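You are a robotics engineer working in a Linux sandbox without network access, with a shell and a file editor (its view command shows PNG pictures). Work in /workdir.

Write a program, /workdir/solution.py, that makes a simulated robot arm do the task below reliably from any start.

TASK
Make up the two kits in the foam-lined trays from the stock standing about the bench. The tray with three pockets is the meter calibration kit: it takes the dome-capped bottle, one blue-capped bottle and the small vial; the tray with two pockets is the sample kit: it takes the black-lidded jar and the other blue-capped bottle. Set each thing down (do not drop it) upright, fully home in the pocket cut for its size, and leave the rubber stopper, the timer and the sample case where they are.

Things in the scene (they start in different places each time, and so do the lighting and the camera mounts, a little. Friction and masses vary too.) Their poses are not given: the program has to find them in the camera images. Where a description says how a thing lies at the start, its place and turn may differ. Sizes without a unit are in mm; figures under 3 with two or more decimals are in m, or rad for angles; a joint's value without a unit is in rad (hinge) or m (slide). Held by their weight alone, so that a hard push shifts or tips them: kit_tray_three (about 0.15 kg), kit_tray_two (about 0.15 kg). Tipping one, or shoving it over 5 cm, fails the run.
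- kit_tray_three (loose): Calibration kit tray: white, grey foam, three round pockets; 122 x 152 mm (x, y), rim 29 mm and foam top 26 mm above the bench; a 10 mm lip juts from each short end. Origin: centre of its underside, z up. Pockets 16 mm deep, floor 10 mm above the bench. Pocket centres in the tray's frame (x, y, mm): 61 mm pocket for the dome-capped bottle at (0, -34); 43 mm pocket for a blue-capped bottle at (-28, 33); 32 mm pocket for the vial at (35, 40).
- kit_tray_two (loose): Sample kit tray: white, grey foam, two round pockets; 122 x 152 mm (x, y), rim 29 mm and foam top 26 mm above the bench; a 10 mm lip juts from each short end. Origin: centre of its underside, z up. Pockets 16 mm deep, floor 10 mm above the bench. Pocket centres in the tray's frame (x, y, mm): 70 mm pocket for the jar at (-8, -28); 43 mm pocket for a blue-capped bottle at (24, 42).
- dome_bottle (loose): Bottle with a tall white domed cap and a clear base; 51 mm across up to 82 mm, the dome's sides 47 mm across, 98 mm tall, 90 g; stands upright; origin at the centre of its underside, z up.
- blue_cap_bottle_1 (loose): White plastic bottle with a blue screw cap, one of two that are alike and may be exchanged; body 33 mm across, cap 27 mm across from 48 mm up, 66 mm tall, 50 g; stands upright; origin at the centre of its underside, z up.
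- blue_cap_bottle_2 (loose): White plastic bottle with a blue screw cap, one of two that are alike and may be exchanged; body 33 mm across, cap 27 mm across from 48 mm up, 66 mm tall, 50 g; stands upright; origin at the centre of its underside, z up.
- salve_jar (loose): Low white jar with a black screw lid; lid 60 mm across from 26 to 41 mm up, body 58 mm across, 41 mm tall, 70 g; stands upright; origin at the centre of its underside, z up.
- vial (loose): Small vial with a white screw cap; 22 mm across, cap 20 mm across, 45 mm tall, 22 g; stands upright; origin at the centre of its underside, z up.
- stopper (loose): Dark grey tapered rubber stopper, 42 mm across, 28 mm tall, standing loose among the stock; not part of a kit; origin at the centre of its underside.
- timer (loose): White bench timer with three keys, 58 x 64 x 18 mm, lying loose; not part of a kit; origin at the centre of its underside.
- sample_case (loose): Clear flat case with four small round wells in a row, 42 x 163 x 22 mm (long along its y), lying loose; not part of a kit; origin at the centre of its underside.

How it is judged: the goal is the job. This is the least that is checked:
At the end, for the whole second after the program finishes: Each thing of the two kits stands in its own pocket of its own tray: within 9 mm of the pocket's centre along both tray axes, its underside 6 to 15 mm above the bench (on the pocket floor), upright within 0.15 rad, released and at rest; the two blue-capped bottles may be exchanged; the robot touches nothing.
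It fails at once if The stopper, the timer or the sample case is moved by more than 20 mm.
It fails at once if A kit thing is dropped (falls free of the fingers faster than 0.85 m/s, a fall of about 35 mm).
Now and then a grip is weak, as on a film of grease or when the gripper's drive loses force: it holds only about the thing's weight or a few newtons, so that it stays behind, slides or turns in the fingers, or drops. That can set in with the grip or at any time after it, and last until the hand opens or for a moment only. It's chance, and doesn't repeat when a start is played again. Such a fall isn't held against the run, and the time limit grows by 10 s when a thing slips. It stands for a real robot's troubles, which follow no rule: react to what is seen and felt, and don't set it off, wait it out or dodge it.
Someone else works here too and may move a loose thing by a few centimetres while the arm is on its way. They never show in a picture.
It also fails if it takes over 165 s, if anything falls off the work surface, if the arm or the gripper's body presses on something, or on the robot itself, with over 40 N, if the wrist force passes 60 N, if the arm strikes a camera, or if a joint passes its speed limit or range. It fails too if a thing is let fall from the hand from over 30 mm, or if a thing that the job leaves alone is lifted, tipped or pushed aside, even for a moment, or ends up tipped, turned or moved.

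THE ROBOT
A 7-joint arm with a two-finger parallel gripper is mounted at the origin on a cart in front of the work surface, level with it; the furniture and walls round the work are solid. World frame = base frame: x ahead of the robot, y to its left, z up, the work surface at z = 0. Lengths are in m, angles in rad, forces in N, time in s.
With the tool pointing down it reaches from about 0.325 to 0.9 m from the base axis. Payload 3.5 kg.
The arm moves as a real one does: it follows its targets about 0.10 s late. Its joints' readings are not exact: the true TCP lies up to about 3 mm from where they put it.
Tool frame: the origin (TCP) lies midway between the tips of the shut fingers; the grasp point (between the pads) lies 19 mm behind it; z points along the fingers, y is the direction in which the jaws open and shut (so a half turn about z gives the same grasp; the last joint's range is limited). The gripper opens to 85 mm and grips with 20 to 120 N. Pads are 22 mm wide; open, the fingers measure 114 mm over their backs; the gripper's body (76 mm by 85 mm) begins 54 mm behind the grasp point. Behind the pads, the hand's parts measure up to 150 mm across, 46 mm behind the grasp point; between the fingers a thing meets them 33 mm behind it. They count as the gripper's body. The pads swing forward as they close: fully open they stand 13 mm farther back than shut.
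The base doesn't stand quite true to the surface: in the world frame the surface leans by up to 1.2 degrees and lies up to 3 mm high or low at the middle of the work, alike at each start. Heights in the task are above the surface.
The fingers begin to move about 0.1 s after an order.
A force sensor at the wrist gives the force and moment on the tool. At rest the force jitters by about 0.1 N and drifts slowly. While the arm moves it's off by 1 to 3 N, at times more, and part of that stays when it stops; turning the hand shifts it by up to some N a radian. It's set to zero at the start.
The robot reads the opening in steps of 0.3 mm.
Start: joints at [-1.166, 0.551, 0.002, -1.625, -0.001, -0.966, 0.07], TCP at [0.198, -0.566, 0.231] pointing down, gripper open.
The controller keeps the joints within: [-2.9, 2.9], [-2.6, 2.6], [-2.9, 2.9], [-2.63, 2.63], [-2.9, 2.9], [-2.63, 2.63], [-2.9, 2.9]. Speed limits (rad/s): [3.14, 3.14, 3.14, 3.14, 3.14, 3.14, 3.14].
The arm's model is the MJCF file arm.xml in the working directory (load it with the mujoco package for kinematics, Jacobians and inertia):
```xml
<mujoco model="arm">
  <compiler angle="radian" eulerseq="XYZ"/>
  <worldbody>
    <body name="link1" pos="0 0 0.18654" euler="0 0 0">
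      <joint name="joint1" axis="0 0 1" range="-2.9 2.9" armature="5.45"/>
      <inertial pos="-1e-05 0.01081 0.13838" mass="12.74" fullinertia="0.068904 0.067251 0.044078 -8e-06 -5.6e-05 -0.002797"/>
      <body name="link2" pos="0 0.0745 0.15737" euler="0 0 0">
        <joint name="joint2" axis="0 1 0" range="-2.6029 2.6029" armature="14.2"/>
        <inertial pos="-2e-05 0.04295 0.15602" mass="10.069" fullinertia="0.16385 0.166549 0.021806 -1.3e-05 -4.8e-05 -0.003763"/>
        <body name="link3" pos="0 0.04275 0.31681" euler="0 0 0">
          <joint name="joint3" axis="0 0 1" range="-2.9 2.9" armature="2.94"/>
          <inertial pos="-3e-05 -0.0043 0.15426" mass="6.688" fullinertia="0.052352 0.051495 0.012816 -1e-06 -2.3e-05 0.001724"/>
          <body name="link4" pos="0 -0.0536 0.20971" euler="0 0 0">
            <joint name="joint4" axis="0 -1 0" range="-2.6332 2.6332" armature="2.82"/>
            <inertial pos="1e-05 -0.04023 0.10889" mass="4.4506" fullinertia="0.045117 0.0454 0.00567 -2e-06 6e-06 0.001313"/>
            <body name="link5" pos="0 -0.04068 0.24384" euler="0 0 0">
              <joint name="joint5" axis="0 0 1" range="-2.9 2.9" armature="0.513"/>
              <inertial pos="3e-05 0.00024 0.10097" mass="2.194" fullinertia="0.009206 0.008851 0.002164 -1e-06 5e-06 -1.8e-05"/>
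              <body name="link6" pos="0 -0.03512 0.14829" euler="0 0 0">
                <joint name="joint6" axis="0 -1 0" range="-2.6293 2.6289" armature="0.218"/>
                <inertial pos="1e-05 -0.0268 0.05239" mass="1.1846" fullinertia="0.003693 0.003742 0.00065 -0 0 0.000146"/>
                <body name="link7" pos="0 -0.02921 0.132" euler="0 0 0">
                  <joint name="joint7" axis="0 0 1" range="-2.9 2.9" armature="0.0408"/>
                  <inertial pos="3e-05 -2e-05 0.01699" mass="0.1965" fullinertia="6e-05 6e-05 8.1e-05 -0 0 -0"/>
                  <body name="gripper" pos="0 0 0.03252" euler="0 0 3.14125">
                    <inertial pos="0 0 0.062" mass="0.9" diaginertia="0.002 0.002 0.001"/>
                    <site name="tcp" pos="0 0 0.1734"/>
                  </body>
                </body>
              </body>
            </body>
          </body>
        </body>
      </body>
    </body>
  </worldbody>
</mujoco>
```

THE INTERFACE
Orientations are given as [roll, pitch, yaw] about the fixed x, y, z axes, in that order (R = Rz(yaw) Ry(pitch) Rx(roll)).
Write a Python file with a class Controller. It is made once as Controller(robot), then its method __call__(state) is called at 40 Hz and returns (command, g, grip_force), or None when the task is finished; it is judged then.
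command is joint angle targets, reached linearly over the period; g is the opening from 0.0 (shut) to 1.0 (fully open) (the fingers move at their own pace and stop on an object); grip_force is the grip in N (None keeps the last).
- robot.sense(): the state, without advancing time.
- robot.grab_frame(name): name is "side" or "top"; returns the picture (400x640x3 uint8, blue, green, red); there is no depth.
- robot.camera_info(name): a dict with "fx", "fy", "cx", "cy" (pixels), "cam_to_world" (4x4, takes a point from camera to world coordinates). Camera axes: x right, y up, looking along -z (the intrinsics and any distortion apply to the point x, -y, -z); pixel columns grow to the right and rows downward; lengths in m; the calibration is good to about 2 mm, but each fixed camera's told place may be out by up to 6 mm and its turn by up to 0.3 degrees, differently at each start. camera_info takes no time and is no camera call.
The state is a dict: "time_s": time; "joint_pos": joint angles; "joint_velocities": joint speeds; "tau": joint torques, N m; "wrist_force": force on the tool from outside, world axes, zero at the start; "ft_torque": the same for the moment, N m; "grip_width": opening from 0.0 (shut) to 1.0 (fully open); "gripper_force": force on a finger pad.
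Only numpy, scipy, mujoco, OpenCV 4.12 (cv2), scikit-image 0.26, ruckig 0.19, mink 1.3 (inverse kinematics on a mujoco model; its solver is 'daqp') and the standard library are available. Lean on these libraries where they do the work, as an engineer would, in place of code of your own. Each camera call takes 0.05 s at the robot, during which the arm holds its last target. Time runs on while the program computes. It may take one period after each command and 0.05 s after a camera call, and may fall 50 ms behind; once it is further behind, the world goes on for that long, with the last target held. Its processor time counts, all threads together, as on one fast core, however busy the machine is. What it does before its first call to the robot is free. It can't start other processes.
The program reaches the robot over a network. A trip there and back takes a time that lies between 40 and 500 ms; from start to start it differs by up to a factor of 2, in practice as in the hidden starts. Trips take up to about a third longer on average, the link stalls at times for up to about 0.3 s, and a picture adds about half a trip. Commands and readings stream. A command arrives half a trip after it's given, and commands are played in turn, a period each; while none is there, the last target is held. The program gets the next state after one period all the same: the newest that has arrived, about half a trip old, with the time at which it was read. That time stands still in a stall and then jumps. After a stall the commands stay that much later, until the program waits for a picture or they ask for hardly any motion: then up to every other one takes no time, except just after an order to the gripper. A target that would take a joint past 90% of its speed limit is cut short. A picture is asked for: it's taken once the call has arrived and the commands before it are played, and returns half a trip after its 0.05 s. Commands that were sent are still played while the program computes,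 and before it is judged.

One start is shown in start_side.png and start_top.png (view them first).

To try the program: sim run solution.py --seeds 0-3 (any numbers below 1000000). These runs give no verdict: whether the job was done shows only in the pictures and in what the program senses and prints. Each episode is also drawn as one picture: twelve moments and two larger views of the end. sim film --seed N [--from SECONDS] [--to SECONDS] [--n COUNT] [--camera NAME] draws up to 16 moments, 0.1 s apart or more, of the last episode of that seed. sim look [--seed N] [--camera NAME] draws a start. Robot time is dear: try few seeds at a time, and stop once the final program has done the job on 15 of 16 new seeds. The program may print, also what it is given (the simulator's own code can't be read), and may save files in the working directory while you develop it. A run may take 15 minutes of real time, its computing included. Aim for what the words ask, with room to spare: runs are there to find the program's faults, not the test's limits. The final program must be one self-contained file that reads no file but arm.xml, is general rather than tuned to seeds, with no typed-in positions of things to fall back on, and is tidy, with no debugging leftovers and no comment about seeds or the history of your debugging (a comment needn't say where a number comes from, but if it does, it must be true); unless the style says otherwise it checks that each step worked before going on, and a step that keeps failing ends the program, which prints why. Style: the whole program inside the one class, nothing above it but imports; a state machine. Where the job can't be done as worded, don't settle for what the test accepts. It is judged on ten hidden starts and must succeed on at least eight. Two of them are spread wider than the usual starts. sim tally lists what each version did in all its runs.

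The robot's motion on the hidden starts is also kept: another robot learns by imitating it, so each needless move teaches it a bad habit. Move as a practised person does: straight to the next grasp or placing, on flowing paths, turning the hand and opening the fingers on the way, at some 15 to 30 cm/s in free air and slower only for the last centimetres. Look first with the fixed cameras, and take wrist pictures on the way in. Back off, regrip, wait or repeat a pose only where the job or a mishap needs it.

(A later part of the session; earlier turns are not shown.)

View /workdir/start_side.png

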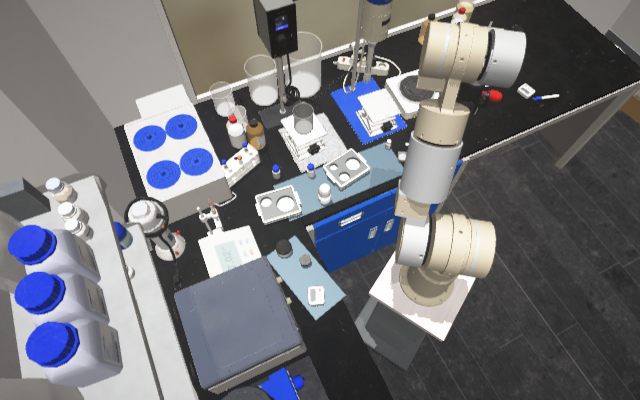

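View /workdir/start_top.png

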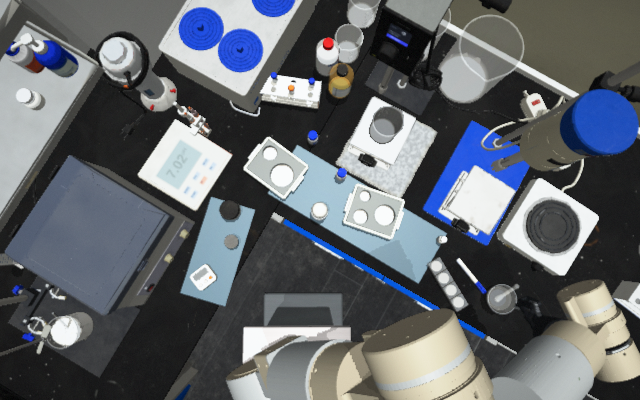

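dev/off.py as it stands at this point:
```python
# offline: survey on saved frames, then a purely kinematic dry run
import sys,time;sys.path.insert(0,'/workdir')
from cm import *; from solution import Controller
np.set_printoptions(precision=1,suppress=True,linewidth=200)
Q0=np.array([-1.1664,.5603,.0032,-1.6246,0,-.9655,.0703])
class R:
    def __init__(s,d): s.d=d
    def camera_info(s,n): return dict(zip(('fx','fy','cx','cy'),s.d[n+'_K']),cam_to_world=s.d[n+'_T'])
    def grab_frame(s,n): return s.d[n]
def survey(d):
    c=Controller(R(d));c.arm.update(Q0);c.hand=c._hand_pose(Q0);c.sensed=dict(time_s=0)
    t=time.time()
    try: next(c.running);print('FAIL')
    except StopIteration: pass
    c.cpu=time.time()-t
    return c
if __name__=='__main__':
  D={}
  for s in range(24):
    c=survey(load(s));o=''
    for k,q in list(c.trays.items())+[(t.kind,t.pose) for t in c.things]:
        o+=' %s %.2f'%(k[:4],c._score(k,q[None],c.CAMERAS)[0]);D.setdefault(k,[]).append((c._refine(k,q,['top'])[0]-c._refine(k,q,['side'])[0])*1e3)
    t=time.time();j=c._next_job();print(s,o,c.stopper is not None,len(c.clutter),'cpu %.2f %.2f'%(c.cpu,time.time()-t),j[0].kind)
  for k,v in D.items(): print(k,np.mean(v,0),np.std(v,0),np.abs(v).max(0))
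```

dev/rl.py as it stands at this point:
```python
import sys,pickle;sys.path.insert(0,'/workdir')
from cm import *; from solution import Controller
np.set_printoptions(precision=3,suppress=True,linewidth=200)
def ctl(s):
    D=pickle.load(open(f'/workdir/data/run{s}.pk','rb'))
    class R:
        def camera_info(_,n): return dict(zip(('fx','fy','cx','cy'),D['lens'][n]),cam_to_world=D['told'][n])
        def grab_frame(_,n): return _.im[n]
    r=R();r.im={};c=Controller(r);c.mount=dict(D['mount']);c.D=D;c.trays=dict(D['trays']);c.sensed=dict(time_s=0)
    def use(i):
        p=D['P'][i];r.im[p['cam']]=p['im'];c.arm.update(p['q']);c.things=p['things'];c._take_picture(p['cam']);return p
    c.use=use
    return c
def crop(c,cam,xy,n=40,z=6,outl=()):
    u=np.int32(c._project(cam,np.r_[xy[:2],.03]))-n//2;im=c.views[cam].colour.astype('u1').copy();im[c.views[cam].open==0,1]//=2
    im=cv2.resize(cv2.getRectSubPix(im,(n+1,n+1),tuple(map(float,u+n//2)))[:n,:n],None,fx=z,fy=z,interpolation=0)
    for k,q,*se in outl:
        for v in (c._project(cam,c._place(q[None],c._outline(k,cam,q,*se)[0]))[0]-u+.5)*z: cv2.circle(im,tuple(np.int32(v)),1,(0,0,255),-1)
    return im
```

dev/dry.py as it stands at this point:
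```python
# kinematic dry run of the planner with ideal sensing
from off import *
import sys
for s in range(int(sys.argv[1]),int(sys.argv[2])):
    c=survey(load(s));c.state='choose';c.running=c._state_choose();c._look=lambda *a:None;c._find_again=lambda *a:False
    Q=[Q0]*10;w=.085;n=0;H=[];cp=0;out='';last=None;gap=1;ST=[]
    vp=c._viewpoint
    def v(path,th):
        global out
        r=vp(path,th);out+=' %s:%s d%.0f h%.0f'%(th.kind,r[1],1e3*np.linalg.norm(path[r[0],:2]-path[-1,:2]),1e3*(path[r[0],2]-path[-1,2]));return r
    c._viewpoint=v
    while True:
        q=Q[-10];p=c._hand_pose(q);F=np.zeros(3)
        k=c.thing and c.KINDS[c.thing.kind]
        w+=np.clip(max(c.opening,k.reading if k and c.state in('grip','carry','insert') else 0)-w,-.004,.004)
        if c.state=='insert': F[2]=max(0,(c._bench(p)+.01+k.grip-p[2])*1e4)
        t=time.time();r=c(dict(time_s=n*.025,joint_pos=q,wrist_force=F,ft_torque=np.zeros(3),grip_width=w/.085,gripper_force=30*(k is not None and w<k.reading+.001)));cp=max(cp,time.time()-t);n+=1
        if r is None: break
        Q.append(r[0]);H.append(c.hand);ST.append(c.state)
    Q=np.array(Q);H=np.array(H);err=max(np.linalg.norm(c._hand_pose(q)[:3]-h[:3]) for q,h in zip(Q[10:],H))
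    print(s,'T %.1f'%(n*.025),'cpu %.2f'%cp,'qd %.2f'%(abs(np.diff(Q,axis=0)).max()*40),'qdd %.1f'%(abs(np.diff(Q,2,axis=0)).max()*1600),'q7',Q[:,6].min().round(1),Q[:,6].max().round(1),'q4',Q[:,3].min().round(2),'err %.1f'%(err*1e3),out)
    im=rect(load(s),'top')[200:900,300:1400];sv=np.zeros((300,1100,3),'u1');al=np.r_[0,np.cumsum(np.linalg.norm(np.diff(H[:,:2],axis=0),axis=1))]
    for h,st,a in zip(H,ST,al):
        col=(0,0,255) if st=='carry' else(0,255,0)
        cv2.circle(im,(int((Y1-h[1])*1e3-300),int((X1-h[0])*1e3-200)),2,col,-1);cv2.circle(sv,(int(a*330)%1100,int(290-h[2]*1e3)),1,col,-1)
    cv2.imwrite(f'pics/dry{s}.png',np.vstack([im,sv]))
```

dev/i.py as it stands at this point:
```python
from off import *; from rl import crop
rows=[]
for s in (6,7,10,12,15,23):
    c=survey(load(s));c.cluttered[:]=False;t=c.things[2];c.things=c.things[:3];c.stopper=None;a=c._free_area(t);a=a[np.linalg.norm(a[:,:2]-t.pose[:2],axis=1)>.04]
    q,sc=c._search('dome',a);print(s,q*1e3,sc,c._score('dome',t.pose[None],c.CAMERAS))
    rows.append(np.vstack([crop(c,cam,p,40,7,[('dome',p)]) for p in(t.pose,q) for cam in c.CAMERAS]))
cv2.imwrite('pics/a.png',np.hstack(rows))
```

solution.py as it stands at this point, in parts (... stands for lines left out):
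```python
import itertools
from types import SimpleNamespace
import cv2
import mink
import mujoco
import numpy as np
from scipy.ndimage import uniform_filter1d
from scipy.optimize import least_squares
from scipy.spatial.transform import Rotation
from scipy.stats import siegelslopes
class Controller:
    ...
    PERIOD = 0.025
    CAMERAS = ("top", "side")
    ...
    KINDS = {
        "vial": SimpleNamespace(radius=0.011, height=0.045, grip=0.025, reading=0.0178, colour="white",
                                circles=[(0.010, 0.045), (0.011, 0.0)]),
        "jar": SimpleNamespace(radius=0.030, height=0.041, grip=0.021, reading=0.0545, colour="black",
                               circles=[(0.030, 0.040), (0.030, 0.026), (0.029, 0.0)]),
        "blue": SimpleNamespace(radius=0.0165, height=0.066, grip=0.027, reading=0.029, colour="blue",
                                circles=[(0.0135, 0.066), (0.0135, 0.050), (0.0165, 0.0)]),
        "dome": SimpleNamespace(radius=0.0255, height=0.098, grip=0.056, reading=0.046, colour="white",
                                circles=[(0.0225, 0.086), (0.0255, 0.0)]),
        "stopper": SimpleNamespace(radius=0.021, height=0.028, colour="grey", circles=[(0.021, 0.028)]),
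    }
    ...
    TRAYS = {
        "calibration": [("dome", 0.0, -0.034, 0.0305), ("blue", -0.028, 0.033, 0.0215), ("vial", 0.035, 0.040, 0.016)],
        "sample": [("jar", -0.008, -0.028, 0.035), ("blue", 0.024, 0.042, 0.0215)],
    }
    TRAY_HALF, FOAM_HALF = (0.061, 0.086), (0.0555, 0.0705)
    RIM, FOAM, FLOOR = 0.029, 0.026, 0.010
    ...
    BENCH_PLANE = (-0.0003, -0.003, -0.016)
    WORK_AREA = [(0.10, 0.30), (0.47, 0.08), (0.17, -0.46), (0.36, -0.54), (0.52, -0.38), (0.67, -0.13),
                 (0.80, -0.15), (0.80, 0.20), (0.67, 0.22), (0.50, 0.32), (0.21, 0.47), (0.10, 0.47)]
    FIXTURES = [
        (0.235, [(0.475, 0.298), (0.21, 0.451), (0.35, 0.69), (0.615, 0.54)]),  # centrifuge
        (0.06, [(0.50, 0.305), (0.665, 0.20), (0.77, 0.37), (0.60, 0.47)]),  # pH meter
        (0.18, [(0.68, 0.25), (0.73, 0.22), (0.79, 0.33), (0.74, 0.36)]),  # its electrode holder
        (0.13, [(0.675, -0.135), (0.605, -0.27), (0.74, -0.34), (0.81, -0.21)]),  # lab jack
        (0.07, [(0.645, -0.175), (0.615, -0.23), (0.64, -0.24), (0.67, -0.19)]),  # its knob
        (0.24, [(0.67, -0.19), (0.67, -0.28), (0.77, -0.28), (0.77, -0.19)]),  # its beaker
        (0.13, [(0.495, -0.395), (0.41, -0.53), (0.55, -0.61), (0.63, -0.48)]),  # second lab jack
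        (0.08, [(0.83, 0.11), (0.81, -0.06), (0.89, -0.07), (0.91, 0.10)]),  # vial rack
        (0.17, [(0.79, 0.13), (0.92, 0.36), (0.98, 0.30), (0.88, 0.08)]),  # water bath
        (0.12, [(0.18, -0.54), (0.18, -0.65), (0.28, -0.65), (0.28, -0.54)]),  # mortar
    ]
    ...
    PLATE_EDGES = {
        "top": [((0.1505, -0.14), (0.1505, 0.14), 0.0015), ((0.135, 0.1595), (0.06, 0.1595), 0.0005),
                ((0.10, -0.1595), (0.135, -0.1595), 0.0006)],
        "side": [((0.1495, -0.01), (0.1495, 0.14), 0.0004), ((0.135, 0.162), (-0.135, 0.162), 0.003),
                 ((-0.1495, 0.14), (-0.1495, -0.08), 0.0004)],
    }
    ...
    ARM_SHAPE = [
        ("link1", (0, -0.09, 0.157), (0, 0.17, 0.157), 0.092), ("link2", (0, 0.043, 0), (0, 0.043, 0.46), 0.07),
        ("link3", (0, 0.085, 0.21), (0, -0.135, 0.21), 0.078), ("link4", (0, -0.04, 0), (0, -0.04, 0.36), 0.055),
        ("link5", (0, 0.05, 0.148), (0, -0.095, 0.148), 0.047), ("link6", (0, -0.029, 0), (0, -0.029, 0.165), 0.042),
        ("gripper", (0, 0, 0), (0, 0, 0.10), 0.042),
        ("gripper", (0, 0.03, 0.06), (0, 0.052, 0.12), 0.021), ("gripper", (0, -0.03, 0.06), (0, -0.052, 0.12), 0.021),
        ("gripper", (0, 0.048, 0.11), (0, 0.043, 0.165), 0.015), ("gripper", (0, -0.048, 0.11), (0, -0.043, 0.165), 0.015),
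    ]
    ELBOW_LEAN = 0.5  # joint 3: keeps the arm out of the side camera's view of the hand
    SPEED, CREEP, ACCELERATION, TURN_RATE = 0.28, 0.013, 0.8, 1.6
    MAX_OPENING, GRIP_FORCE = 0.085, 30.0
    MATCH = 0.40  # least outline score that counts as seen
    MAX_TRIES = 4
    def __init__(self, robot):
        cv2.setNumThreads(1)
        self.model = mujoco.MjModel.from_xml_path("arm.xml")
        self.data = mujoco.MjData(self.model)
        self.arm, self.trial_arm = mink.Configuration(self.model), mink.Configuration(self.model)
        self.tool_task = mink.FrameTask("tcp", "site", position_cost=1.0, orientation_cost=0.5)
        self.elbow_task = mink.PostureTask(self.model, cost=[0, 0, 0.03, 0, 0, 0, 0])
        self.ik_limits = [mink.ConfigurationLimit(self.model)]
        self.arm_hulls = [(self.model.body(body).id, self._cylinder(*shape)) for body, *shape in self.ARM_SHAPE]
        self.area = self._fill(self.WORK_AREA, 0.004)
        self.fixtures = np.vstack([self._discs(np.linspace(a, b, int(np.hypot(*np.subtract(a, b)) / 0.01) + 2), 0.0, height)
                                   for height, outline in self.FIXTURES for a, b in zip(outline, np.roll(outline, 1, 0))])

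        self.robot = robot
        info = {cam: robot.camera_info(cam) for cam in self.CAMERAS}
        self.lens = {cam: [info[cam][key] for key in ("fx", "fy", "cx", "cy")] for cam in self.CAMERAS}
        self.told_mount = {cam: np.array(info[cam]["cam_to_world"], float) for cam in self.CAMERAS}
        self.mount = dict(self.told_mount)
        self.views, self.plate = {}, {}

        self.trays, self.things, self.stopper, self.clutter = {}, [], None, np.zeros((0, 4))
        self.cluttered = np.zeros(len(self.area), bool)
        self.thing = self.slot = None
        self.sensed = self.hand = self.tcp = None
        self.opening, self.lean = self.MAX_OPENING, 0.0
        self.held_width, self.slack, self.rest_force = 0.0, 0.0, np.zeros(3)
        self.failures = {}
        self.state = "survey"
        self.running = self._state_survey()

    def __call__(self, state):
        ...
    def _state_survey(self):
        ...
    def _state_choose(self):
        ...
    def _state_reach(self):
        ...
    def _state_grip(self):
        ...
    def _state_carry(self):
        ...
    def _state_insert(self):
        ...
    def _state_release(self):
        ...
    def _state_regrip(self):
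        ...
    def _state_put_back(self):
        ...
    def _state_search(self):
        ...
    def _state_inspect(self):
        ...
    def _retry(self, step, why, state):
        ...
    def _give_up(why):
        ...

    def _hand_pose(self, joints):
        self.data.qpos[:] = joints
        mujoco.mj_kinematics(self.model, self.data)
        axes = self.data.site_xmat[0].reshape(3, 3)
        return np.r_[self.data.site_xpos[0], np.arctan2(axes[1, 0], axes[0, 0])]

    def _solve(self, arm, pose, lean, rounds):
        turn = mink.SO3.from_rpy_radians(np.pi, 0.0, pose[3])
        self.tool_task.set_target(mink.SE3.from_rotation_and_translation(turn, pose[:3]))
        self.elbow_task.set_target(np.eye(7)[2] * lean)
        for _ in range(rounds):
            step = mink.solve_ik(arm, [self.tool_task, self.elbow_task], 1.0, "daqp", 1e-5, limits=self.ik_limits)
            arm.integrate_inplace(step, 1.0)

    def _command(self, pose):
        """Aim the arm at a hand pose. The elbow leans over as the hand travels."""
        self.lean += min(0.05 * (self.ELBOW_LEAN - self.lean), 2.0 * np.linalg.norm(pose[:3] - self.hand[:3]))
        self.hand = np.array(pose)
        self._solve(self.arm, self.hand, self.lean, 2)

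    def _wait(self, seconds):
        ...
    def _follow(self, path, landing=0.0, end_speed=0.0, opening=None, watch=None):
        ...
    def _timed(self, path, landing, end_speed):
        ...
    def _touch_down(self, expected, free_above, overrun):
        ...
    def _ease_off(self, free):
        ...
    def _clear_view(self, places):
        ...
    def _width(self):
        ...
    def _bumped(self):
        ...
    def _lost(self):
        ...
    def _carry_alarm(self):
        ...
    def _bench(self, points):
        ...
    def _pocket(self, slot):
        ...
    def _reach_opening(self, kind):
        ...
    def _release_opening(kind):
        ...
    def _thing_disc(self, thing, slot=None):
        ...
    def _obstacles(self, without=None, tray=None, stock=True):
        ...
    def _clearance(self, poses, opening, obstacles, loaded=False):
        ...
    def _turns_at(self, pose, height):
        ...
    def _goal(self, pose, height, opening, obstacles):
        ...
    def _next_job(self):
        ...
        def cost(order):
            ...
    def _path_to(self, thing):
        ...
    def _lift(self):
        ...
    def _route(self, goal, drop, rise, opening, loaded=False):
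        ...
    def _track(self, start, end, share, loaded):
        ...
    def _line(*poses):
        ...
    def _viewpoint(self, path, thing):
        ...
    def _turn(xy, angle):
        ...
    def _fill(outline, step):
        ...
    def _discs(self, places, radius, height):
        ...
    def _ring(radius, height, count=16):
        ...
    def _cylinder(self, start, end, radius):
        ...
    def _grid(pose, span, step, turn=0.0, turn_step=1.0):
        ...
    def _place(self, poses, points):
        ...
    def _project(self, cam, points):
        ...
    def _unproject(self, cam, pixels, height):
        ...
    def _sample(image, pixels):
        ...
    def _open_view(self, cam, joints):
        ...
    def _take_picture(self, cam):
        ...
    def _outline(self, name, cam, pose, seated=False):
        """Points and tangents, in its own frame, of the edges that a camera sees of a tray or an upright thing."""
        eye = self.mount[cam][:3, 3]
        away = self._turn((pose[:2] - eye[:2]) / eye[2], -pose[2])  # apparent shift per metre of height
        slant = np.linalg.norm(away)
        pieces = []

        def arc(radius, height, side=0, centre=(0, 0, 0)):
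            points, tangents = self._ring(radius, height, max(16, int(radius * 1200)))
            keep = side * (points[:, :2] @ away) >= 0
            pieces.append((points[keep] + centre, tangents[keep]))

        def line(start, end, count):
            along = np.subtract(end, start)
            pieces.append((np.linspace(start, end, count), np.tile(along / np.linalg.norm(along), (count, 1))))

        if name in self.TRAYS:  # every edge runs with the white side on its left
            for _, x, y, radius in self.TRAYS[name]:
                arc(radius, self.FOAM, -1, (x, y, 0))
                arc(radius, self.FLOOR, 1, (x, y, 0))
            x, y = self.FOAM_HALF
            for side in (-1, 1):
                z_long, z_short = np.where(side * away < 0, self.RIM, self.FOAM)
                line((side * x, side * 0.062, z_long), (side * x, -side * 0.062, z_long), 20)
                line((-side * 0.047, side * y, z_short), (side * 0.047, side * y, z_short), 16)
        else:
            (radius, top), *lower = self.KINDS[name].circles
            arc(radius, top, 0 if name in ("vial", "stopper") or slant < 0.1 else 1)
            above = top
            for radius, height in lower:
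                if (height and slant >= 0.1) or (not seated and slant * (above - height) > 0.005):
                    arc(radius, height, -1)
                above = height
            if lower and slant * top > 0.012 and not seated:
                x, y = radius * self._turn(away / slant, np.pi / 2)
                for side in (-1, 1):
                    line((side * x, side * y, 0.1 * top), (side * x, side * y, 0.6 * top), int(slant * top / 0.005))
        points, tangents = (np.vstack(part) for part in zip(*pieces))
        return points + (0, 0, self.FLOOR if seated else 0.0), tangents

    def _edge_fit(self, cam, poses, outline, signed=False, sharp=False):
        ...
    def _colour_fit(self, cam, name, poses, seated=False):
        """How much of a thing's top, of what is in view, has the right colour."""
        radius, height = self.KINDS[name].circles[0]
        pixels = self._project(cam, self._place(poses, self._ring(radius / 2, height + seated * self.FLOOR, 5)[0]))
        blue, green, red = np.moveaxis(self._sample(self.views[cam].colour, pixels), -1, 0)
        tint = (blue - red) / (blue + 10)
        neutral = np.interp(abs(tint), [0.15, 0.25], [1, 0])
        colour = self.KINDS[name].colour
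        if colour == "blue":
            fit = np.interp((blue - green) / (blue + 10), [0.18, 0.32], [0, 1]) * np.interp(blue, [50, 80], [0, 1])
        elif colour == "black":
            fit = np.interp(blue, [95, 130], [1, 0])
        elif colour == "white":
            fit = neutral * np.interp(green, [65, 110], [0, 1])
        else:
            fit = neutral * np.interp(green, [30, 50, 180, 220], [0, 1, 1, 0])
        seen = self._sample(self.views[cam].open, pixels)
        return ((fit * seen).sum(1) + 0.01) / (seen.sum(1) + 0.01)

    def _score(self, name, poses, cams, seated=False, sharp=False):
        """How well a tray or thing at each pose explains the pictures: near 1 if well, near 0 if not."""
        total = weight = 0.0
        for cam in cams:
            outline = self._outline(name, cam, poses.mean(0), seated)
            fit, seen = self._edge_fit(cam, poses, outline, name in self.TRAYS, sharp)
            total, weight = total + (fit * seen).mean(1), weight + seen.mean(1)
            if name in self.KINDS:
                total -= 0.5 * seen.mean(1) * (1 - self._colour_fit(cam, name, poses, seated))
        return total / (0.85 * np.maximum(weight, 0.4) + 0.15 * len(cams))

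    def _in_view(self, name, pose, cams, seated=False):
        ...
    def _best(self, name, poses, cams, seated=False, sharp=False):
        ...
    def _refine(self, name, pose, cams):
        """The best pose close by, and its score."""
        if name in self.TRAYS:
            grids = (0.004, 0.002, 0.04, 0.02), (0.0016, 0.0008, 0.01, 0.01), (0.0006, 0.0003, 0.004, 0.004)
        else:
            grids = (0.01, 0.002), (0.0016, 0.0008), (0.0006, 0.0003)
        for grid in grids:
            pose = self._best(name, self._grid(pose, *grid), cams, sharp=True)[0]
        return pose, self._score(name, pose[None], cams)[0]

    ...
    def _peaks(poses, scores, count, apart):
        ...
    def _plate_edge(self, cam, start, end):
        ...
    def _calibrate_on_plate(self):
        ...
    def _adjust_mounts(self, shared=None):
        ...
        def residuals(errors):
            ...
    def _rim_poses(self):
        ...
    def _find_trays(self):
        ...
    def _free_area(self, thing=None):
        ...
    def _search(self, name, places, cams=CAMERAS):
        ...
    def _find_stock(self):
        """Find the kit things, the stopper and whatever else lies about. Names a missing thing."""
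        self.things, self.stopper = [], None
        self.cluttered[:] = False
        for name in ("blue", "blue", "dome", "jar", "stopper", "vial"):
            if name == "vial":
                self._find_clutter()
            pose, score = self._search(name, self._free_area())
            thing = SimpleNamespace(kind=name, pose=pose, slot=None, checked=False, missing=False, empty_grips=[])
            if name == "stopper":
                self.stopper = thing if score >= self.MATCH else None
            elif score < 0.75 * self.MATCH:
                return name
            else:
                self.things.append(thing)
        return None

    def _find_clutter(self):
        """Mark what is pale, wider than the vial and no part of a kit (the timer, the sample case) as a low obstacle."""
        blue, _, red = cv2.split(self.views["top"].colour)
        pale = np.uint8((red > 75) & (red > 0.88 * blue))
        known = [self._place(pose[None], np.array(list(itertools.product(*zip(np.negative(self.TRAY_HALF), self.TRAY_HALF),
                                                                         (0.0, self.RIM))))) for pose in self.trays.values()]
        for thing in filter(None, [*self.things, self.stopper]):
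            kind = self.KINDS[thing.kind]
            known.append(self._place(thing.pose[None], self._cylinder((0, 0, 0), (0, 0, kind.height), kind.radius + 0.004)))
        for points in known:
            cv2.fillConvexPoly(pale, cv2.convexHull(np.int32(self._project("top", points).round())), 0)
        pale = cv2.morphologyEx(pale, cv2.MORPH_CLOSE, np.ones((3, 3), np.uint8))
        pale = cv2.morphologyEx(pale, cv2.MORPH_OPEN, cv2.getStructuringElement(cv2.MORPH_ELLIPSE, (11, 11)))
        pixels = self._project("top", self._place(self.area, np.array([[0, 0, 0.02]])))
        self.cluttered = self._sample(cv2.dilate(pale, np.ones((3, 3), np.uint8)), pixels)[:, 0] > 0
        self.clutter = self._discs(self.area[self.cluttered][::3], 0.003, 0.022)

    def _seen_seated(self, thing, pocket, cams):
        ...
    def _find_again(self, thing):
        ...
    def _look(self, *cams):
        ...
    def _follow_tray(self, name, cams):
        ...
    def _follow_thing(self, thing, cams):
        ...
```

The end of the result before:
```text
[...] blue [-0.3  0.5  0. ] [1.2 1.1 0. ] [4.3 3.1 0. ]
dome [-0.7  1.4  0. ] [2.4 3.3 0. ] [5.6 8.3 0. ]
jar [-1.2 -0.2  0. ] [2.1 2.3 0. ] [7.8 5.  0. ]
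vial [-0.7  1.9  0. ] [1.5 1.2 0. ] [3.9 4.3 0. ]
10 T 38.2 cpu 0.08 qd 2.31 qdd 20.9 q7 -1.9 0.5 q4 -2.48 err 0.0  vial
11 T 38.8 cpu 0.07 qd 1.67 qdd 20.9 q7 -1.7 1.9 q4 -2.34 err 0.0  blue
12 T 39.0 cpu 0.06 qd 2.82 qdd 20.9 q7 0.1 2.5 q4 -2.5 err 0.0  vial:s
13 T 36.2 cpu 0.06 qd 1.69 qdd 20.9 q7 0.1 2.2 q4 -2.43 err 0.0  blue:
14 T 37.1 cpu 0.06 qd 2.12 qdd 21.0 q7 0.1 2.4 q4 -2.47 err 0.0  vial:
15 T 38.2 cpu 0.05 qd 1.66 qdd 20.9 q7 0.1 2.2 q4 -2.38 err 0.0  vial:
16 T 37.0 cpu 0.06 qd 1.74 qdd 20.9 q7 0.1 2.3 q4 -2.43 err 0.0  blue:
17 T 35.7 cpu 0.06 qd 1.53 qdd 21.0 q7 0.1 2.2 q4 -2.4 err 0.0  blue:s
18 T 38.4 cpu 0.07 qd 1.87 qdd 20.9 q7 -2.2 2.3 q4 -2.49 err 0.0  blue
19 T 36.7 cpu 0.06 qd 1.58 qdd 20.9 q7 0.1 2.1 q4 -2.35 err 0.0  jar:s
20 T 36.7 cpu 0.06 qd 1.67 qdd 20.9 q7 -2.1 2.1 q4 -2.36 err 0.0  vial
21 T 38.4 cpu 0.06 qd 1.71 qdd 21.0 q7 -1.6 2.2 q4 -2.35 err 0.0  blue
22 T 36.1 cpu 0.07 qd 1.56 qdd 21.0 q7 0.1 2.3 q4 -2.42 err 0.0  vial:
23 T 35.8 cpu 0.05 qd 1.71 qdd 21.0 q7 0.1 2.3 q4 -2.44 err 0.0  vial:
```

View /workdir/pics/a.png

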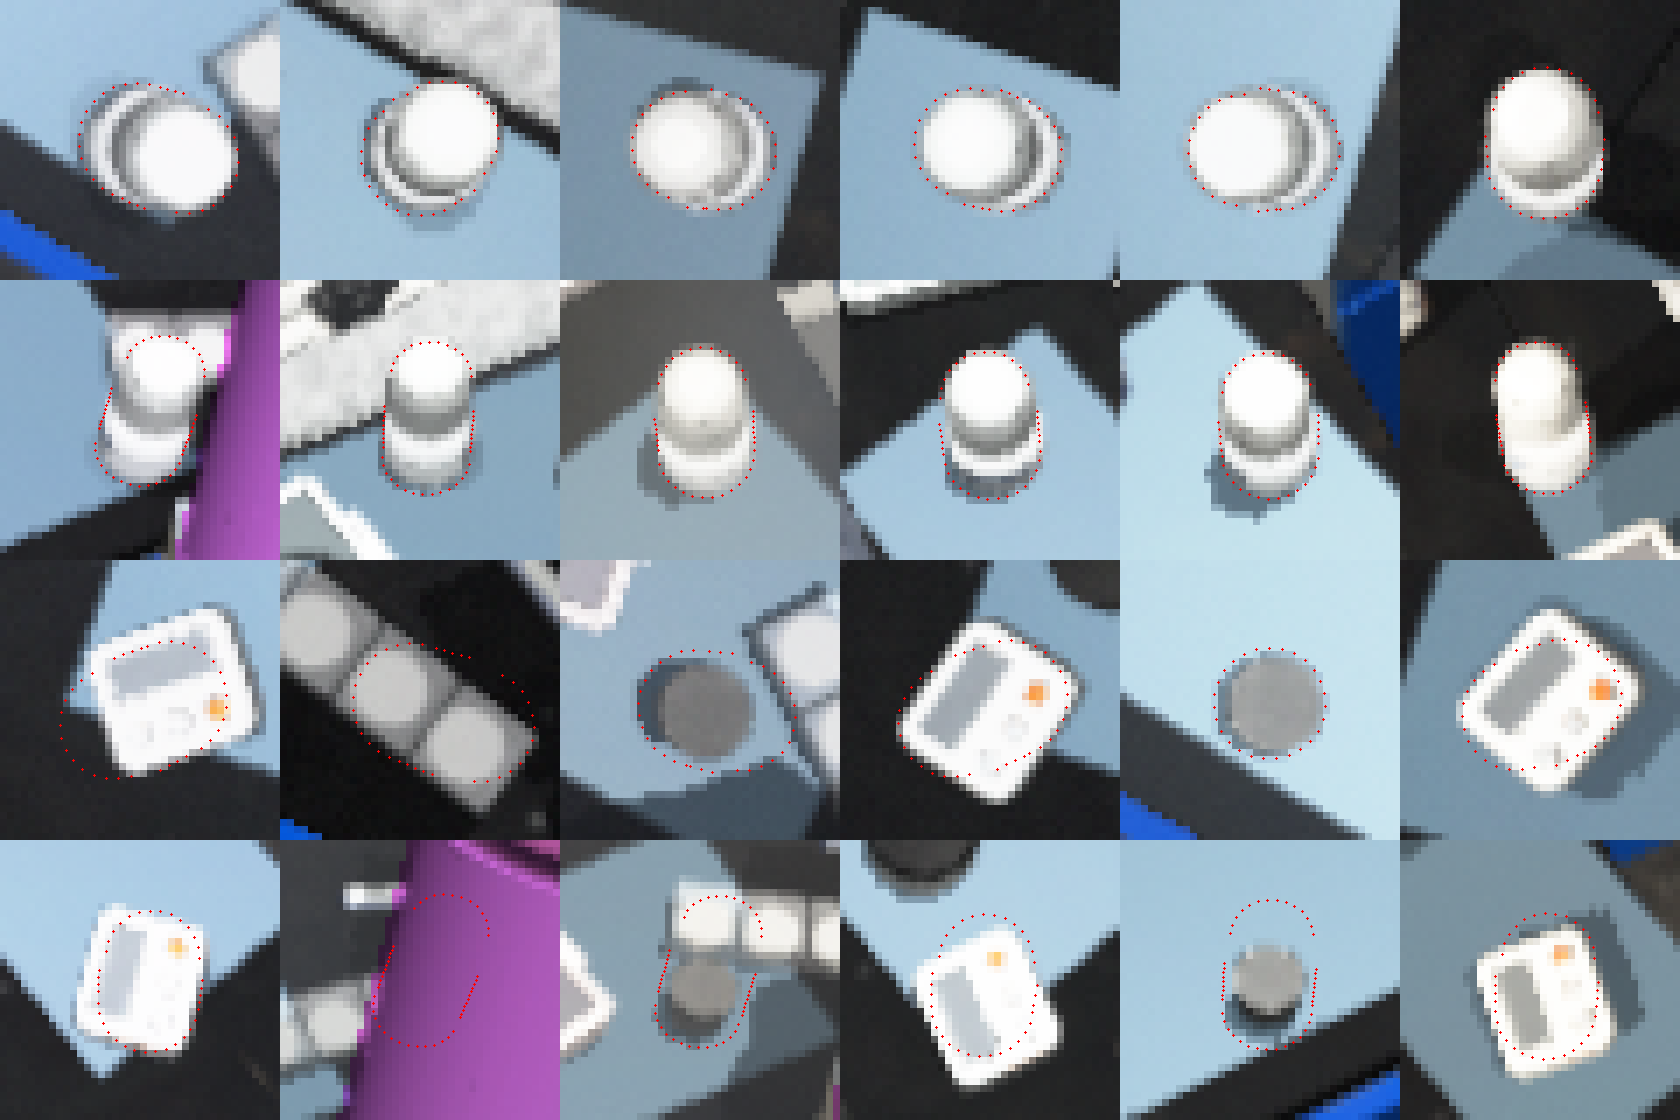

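```bash
cd /workdir; python - <<'E'
s=open('/workdir/solution.py').read()
def rep(a,b):
    global s
    assert a in s,a
    s=s.replace(a,b)
rep('''                for side in (-1, 1):
                    line((side * x, side * y, 0.1 * top), (side * x, side * y, 0.6 * top), int(slant * top / 0.005))''','''                line((x, y, 0.6 * top), (x, y, 0.1 * top), int(slant * top / 0.005))
                line((-x, -y, 0.1 * top), (-x, -y, 0.6 * top), int(slant * top / 0.005))''')
rep('''        if name in self.TRAYS:  # every edge runs with the white side on its left
''','''        if name in self.TRAYS:
''')
rep('''of a tray or an upright thing."""''','''of a tray or an upright thing.

        The edges of white things run with the white side on their left.
        """''')
rep('''            total, weight = total + (fit * seen).mean(1), weight + seen.mean(1)
''','''            if name in self.KINDS and self.KINDS[name].colour == "white":
                fit = (fit + self._edge_fit(cam, poses, outline, signed=True)[0]) / 2
            total, weight = total + (fit * seen).mean(1), weight + seen.mean(1)
''')
rep('''        if colour == "blue":''','''        if colour == "blue":''')
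open('/workdir/solution.py','w').write(s)
E
cat > dev/j.py <<'E'
from off import *
for k,i in(('dome',2),('vial',4)):
  for s in range(24):
    c=survey(load(s));t=c.things[i]
    if k=='dome': c.cluttered[:]=False;c.things=c.things[:3];c.stopper=None
    a=c._free_area(t);a=a[np.linalg.norm(a[:,:2]-t.pose[:2],axis=1)>.04]
    print('%.2f/%.2f'%(c._score(k,t.pose[None],c.CAMERAS)[0],c._search(k,a)[1]),end=' ')
  print()
E
OMP_NUM_THREADS=1 python dev/j.py;OMP_NUM_THREADS=1 python dev/off.py | tail -4; sed -i "s/^    im=rect(load(s)/    i,j=np.unravel_index(abs(np.diff(Q,axis=0)).argmax(),(len(Q)-1,7));print('   peak joint',j+1,ST[i-10],H[i-10]*1e3,Q[i],np.diff(Q,axis=0)[i]*40)\n&/" dev/dry.py; OMP_NUM_THREADS=1 python dev/dry.py 10 13 | grep peak
```

```text
0.90/0.44 0.84/0.43 0.93/0.41 0.73/0.39 0.77/0.34 0.67/0.37 0.71/0.56 0.67/0.60 0.51/0.30 0.96/0.44 0.88/0.23 0.92/0.39 0.65/0.49 0.84/0.49 0.90/0.42 0.65/0.39 0.72/0.37 0.68/0.32 0.73/0.36 0.74/0.32 0.98/0.49 0.73/0.46 0.75/0.37 0.95/0.50 
0.81/0.36 0.80/0.24 0.81/0.44 0.69/0.24 0.88/0.43 0.57/0.38 0.80/0.21 0.53/0.19 0.53/0.45 0.60/0.26 0.74/0.19 0.78/0.38 0.64/0.49 0.91/0.25 0.72/0.49 0.48/0.08 0.77/0.50 0.88/0.30 0.70/0.34 0.91/0.34 0.78/0.33 0.89/0.30 0.80/0.27 0.82/0.44 
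blue [-0.3  0.5  0. ] [1.2 1.1 0. ] [4.3 3.1 0. ]
dome [-1.1  1.6  0. ] [1.6 2.4 0. ] [5. 6. 0.]
jar [-1.2 -0.3  0. ] [2.1 2.3 0. ] [7.8 5.  0. ]
vial [-0.8  1.9  0. ] [1.4 1.1 0. ] [3.9 4.7 0. ]
   peak joint 5 carry [ 306.7  300.2   44.8 1657.4] [ 0.4  0.6  0.5 -2.5 -1.1 -0.3  0.3] [ 0.3 -0.5  0.   0.2  2.3 -0.2 -2. ]
   peak joint 7 carry [ 467.2  218.8  151.3 1378.5] [ 0.1  0.5  0.5 -2.1 -0.3 -0.7 -0.5] [-0.4  0.1  0.   0.3  0.  -0.2 -1.7]
   peak joint 5 carry [ 329.3  265.9   47.  -311.7] [ 0.3  0.6  0.5 -2.5 -1.1 -0.3  2.2] [ 0.3 -0.6  0.   0.3  2.8 -0.2 -2.5]
```

```bash
cd /workdir; python - <<'E'
s=open('/workdir/solution.py').read()
def rep(a,b):
    global s
    assert a in s,a
    s=s.replace(a,b)
rep('if name in self.KINDS and self.KINDS[name].colour == "white":','if sharp and name in self.KINDS and self.KINDS[name].colour == "white":')
rep("np.interp(abs(tint), [0.15, 0.25], [1, 0])","np.interp(abs(tint), [0.10, 0.18], [1, 0])")
rep("(0.85 * np.maximum(weight, 0.4) + 0.15 * len(cams))","(0.8 * np.maximum(weight, 0.4) + 0.2 * len(cams))")
rep("        self.cluttered[:] = False\n","        self._mark_timer()\n")
rep('''    def _find_clutter(self):''','''    def _mark_timer(self):
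        """Keep the search away from the timer, which is known by its orange key."""
        blue, green, red = cv2.split(self.views["top"].colour)
        key = np.uint8((red > 100) & (red - blue > 0.35 * red) & (red - green > 0.15 * red))
        near = cv2.dilate(key, cv2.getStructuringElement(cv2.MORPH_ELLIPSE, (21, 21)))
        self.cluttered = self._under(near)

    def _under(self, mask):
        """Which places of the work area lie under a mask on the top picture."""
        return self._sample(mask, self._project("top", self._place(self.area, np.array([[0, 0, 0.02]]))))[:, 0] > 0

    def _find_clutter(self):''')
rep('''        pixels = self._project("top", self._place(self.area, np.array([[0, 0, 0.02]])))
        self.cluttered = self._sample(cv2.dilate(pale, np.ones((3, 3), np.uint8)), pixels)[:, 0] > 0
''','''        self.cluttered = self._under(cv2.dilate(pale, np.ones((3, 3), np.uint8)))
''')
rep("cost=[0, 0, 0.03, 0, 0, 0, 0]","cost=[0, 0, 0.005, 0, 0, 0, 0]")
rep('''    def _solve(self, arm, pose, lean, rounds):''','''    def _solve(self, arm, pose, lean, rounds, damping=1e-6):''')
rep('"daqp", 1e-5,','"daqp", damping,')
rep("self._solve(self.arm, self.hand, self.lean, 2)","self._solve(self.arm, self.hand, self.lean, 2, damping=3e-4)")
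rep('''The elbow leans over as the hand travels."""''','''The elbow leans over as the hand travels, and gives way to spare the wrist."""''')
open('/workdir/solution.py','w').write(s)
E
sed -i "s/c.cluttered\[:\]=False/c._mark_timer()/" dev/j.py
OMP_NUM_THREADS=1 python dev/j.py;OMP_NUM_THREADS=1 python dev/off.py | tail -4;  OMP_NUM_THREADS=1 python dev/dry.py 10 19 | grep -v Both
```

```text
0.87/0.34 0.78/0.36 0.90/0.30 0.63/0.30 0.73/0.26 0.73/0.28 0.65/0.31 0.63/0.51 0.59/0.30 0.94/0.35 0.84/0.51 0.90/0.30 0.76/0.30 0.86/0.29 0.85/0.33 0.73/0.27 0.74/0.31 0.60/0.36 0.63/0.25 0.65/0.31 0.97/0.44 0.67/0.38 0.76/0.04 0.93/0.27 
0.74/0.25 0.72/0.15 0.71/0.23 0.71/0.08 0.81/0.16 0.54/0.31 0.73/0.22 0.71/0.12 0.43/0.33 0.62/0.19 0.67/0.12 0.68/0.18 0.60/0.40 0.86/-0.08 0.59/0.41 0.49/0.33 0.67/0.39 0.80/0.19 0.63/0.12 0.86/0.25 0.66/0.14 0.83/0.38 0.73/0.13 0.74/0.30 
blue [-0.3  0.5  0. ] [1.2 1.1 0. ] [4.3 3.1 0. ]
dome [-1.1  1.6  0. ] [1.6 2.4 0. ] [5. 6. 0.]
jar [-1.2 -0.3  0. ] [2.1 2.3 0. ] [7.8 5.  0. ]
vial [-0.8  1.9  0. ] [1.4 1.1 0. ] [3.9 4.7 0. ]
10 T 38.2 cpu 0.07 qd 1.38 qdd 20.8 q7 -1.9 0.2 q4 -2.44 err 0.1  vial:side d14 h83 blue:top d81 h74 dome:side d26 h74 blue:side d1 h64 jar:side d9 h64
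   peak joint 7 reach [ 511.9 -131.6  105.3 1860.7] [-0.5  0.5  0.5 -2.1 -0.4 -0.6 -1.6] [ 0.6 -0.  -0.3 -0.1  0.2  0.1  1.4]
11 T 38.8 cpu 0.07 qd 1.68 qdd 20.9 q7 -1.7 1.9 q4 -2.32 err 0.0  blue:side d1 h65 blue:side d6 h64 vial:side d47 h100 dome:side d29 h73 jar:side d9 h84
   peak joint 7 carry [ 467.2  218.8  151.3 1378.5] [ 0.   0.4  0.6 -2.1 -0.4 -0.7 -0.4] [-0.4  0.1  0.   0.3  0.  -0.2 -1.7]
12 T 39.0 cpu 0.07 qd 1.47 qdd 20.9 q7 0.1 2.0 q4 -2.46 err 0.1  vial:side d0 h45 blue:side d4 h84 blue:side d7 h64 jar:side d39 h87 dome:side d26 h74
   peak joint 3 carry [ 329.3  265.9   47.  -311.7] [ 0.4  0.6  0.4 -2.4 -0.9 -0.3  2. ] [-1.  -0.6  1.5 -0.2  0.8 -0.8 -0.5]
13 T 36.2 cpu 0.06 qd 1.60 qdd 20.9 q7 0.1 2.2 q4 -2.4 err 0.0  blue:side d1 h65 jar:side d25 h75 blue:side d23 h71 vial:side d1 h47 dome:side d33 h71
   peak joint 7 carry [ 603.3  138.5   85.9 -633.9] [-0.1  0.7  0.6 -1.9 -0.6 -0.7  1.5] [-0.2  0.1  0.1  0.2 -0.1 -0.2 -1.6]
14 T 37.1 cpu 0.06 qd 1.44 qdd 21.0 q7 0.1 2.1 q4 -2.4 err 0.0  vial:side d0 h45 blue:side d7 h65 jar:side d23 h98 blue:side d6 h64 dome:side d26 h74
   peak joint 7 carry [  466.3  -128.8    91.5 -1085.3] [-0.6  0.5  0.6 -2.3 -0.6 -0.5  1.5] [-0.6 -0.1  0.1 -0.2 -0.1  0.1 -1.4]
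15 T 38.2 cpu 0.07 qd 1.47 qdd 20.9 q7 0.1 2.2 q4 -2.37 err 0.0  vial:side d0 h45 blue:side d28 h70 dome:side d29 h73 blue:side d6 h83 jar:side d13 h61
   peak joint 7 reach [ 598.2  -11.1  133.1 -676. ] [-0.3  0.6  0.6 -1.9 -0.4 -0.8  1.1] [-0.5  0.1  0.2  0.2 -0.1 -0.2 -1.5]
16 T 37.0 cpu 0.06 qd 1.66 qdd 20.9 q7 0.1 2.1 q4 -2.43 err 0.0  blue:side d0 h65 vial:side d11 h61 jar:side d30 h71 blue:side d26 h71 dome:side d10 h68
   peak joint 7 carry [ 655.8   89.8   86.2 -187.9] [-0.2  0.7  0.6 -1.8 -0.6 -0.8  0.9] [-0.1  0.2  0.1  0.4 -0.1 -0.3 -1.7]
17 T 35.7 cpu 0.06 qd 1.34 qdd 20.9 q7 0.1 2.2 q4 -2.38 err 0.0  blue:side d1 h65 vial:side d1 h47 blue:side d8 h65 jar:side d25 h76 dome:side d10 h67
   peak joint 7 reach [  458.8  -117.8   105.2 -1074.9] [-0.7  0.5  0.6 -2.3 -0.6 -0.5  1.5] [ 0.3 -0.1  0.2 -0.2 -0.2  0.1 -1.3]
18 T 38.4 cpu 0.06 qd 1.63 qdd 20.9 q7 -2.1 2.2 q4 -2.48 err 0.1  blue:side d0 h65 blue:side d1 h65 jar:side d28 h74 vial:side d50 h53 dome:side d26 h73
   peak joint 7 carry [ 524.   118.    80.6 -326. ] [-0.2  0.6  0.7 -2.2 -0.7 -0.6  1.3] [-0.3  0.1  0.1  0.2 -0.  -0.1 -1.6]
```

```bash
cd /workdir; sed -i 's/np.interp(abs(tint), \[0.10, 0.18\], \[1, 0\])/np.interp(tint, [-0.3, -0.18, 0.11, 0.19], [0, 1, 1, 0])/' solution.py; grep -n "neutral = " solution.py; OMP_NUM_THREADS=1 python dev/j.py
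cat > dev/i.py <<'E'
from off import *; from rl import crop
rows=[]
for s in (8,15,5,14,12,16):
    c=survey(load(s));t=c.things[4];a=c._free_area(t);a=a[np.linalg.norm(a[:,:2]-t.pose[:2],axis=1)>.04]
    q,sc=c._search('vial',a);print(s,q*1e3,sc,[(c._score('vial',t.pose[None],[k]).round(2).tolist(),c._colour_fit(k,'vial',t.pose[None]).round(2).tolist()) for k in c.CAMERAS])
    rows.append(np.vstack([crop(c,cam,p,30,8,[('vial',p)]) for p in(t.pose,q) for cam in c.CAMERAS]))
cv2.imwrite('pics/a.png',np.hstack(rows))
E
OMP_NUM_THREADS=1 python dev/i.py
```

View /workdir/pics/a.png

```text
766:        neutral = np.interp(tint, [-0.3, -0.18, 0.11, 0.19], [0, 1, 1, 0])
0.87/0.34 0.78/0.36 0.90/0.30 0.63/0.30 0.73/0.26 0.73/0.28 0.65/0.31 0.63/0.51 0.59/0.30 0.94/0.35 0.84/0.50 0.90/0.30 0.76/0.30 0.86/0.29 0.85/0.33 0.73/0.27 0.74/0.31 0.60/0.36 0.63/0.25 0.65/0.31 0.97/0.44 0.67/0.38 0.76/0.04 0.93/0.27 
0.74/0.25 0.72/0.15 0.71/0.23 0.71/0.25 0.81/0.34 0.54/0.31 0.73/0.22 0.71/0.13 0.43/0.33 0.62/0.19 0.67/0.12 0.68/0.10 0.60/0.40 0.86/0.14 0.59/0.41 0.49/0.33 0.67/0.39 0.80/0.19 0.63/0.12 0.86/0.25 0.66/0.14 0.83/0.38 0.73/0.13 0.74/0.30 
8 [ 347.2 -400.2    0. ] 0.33277571201324463 [([0.65], [1.0]), ([0.22], [1.0])]
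15 [ 346.6 -400.2    0. ] 0.3256140351295471 [([0.56], [1.0]), ([0.42], [1.0])]
5 [ 643.2 -128.5    0. ] 0.3089493215084076 [([0.67], [1.0]), ([0.41], [1.0])]
14 [ 333.8 -392.2    0. ] 0.40841951966285706 [([0.51], [1.0]), ([0.66], [1.0])]
12 [ 319.7 -388.2    0. ] 0.40010783076286316 [([0.64], [1.0]), ([0.55], [1.0])]
16 [ 312.  -384.2    0. ] 0.38917842507362366 [([0.78], [1.0]), ([0.57], [1.0])]
```

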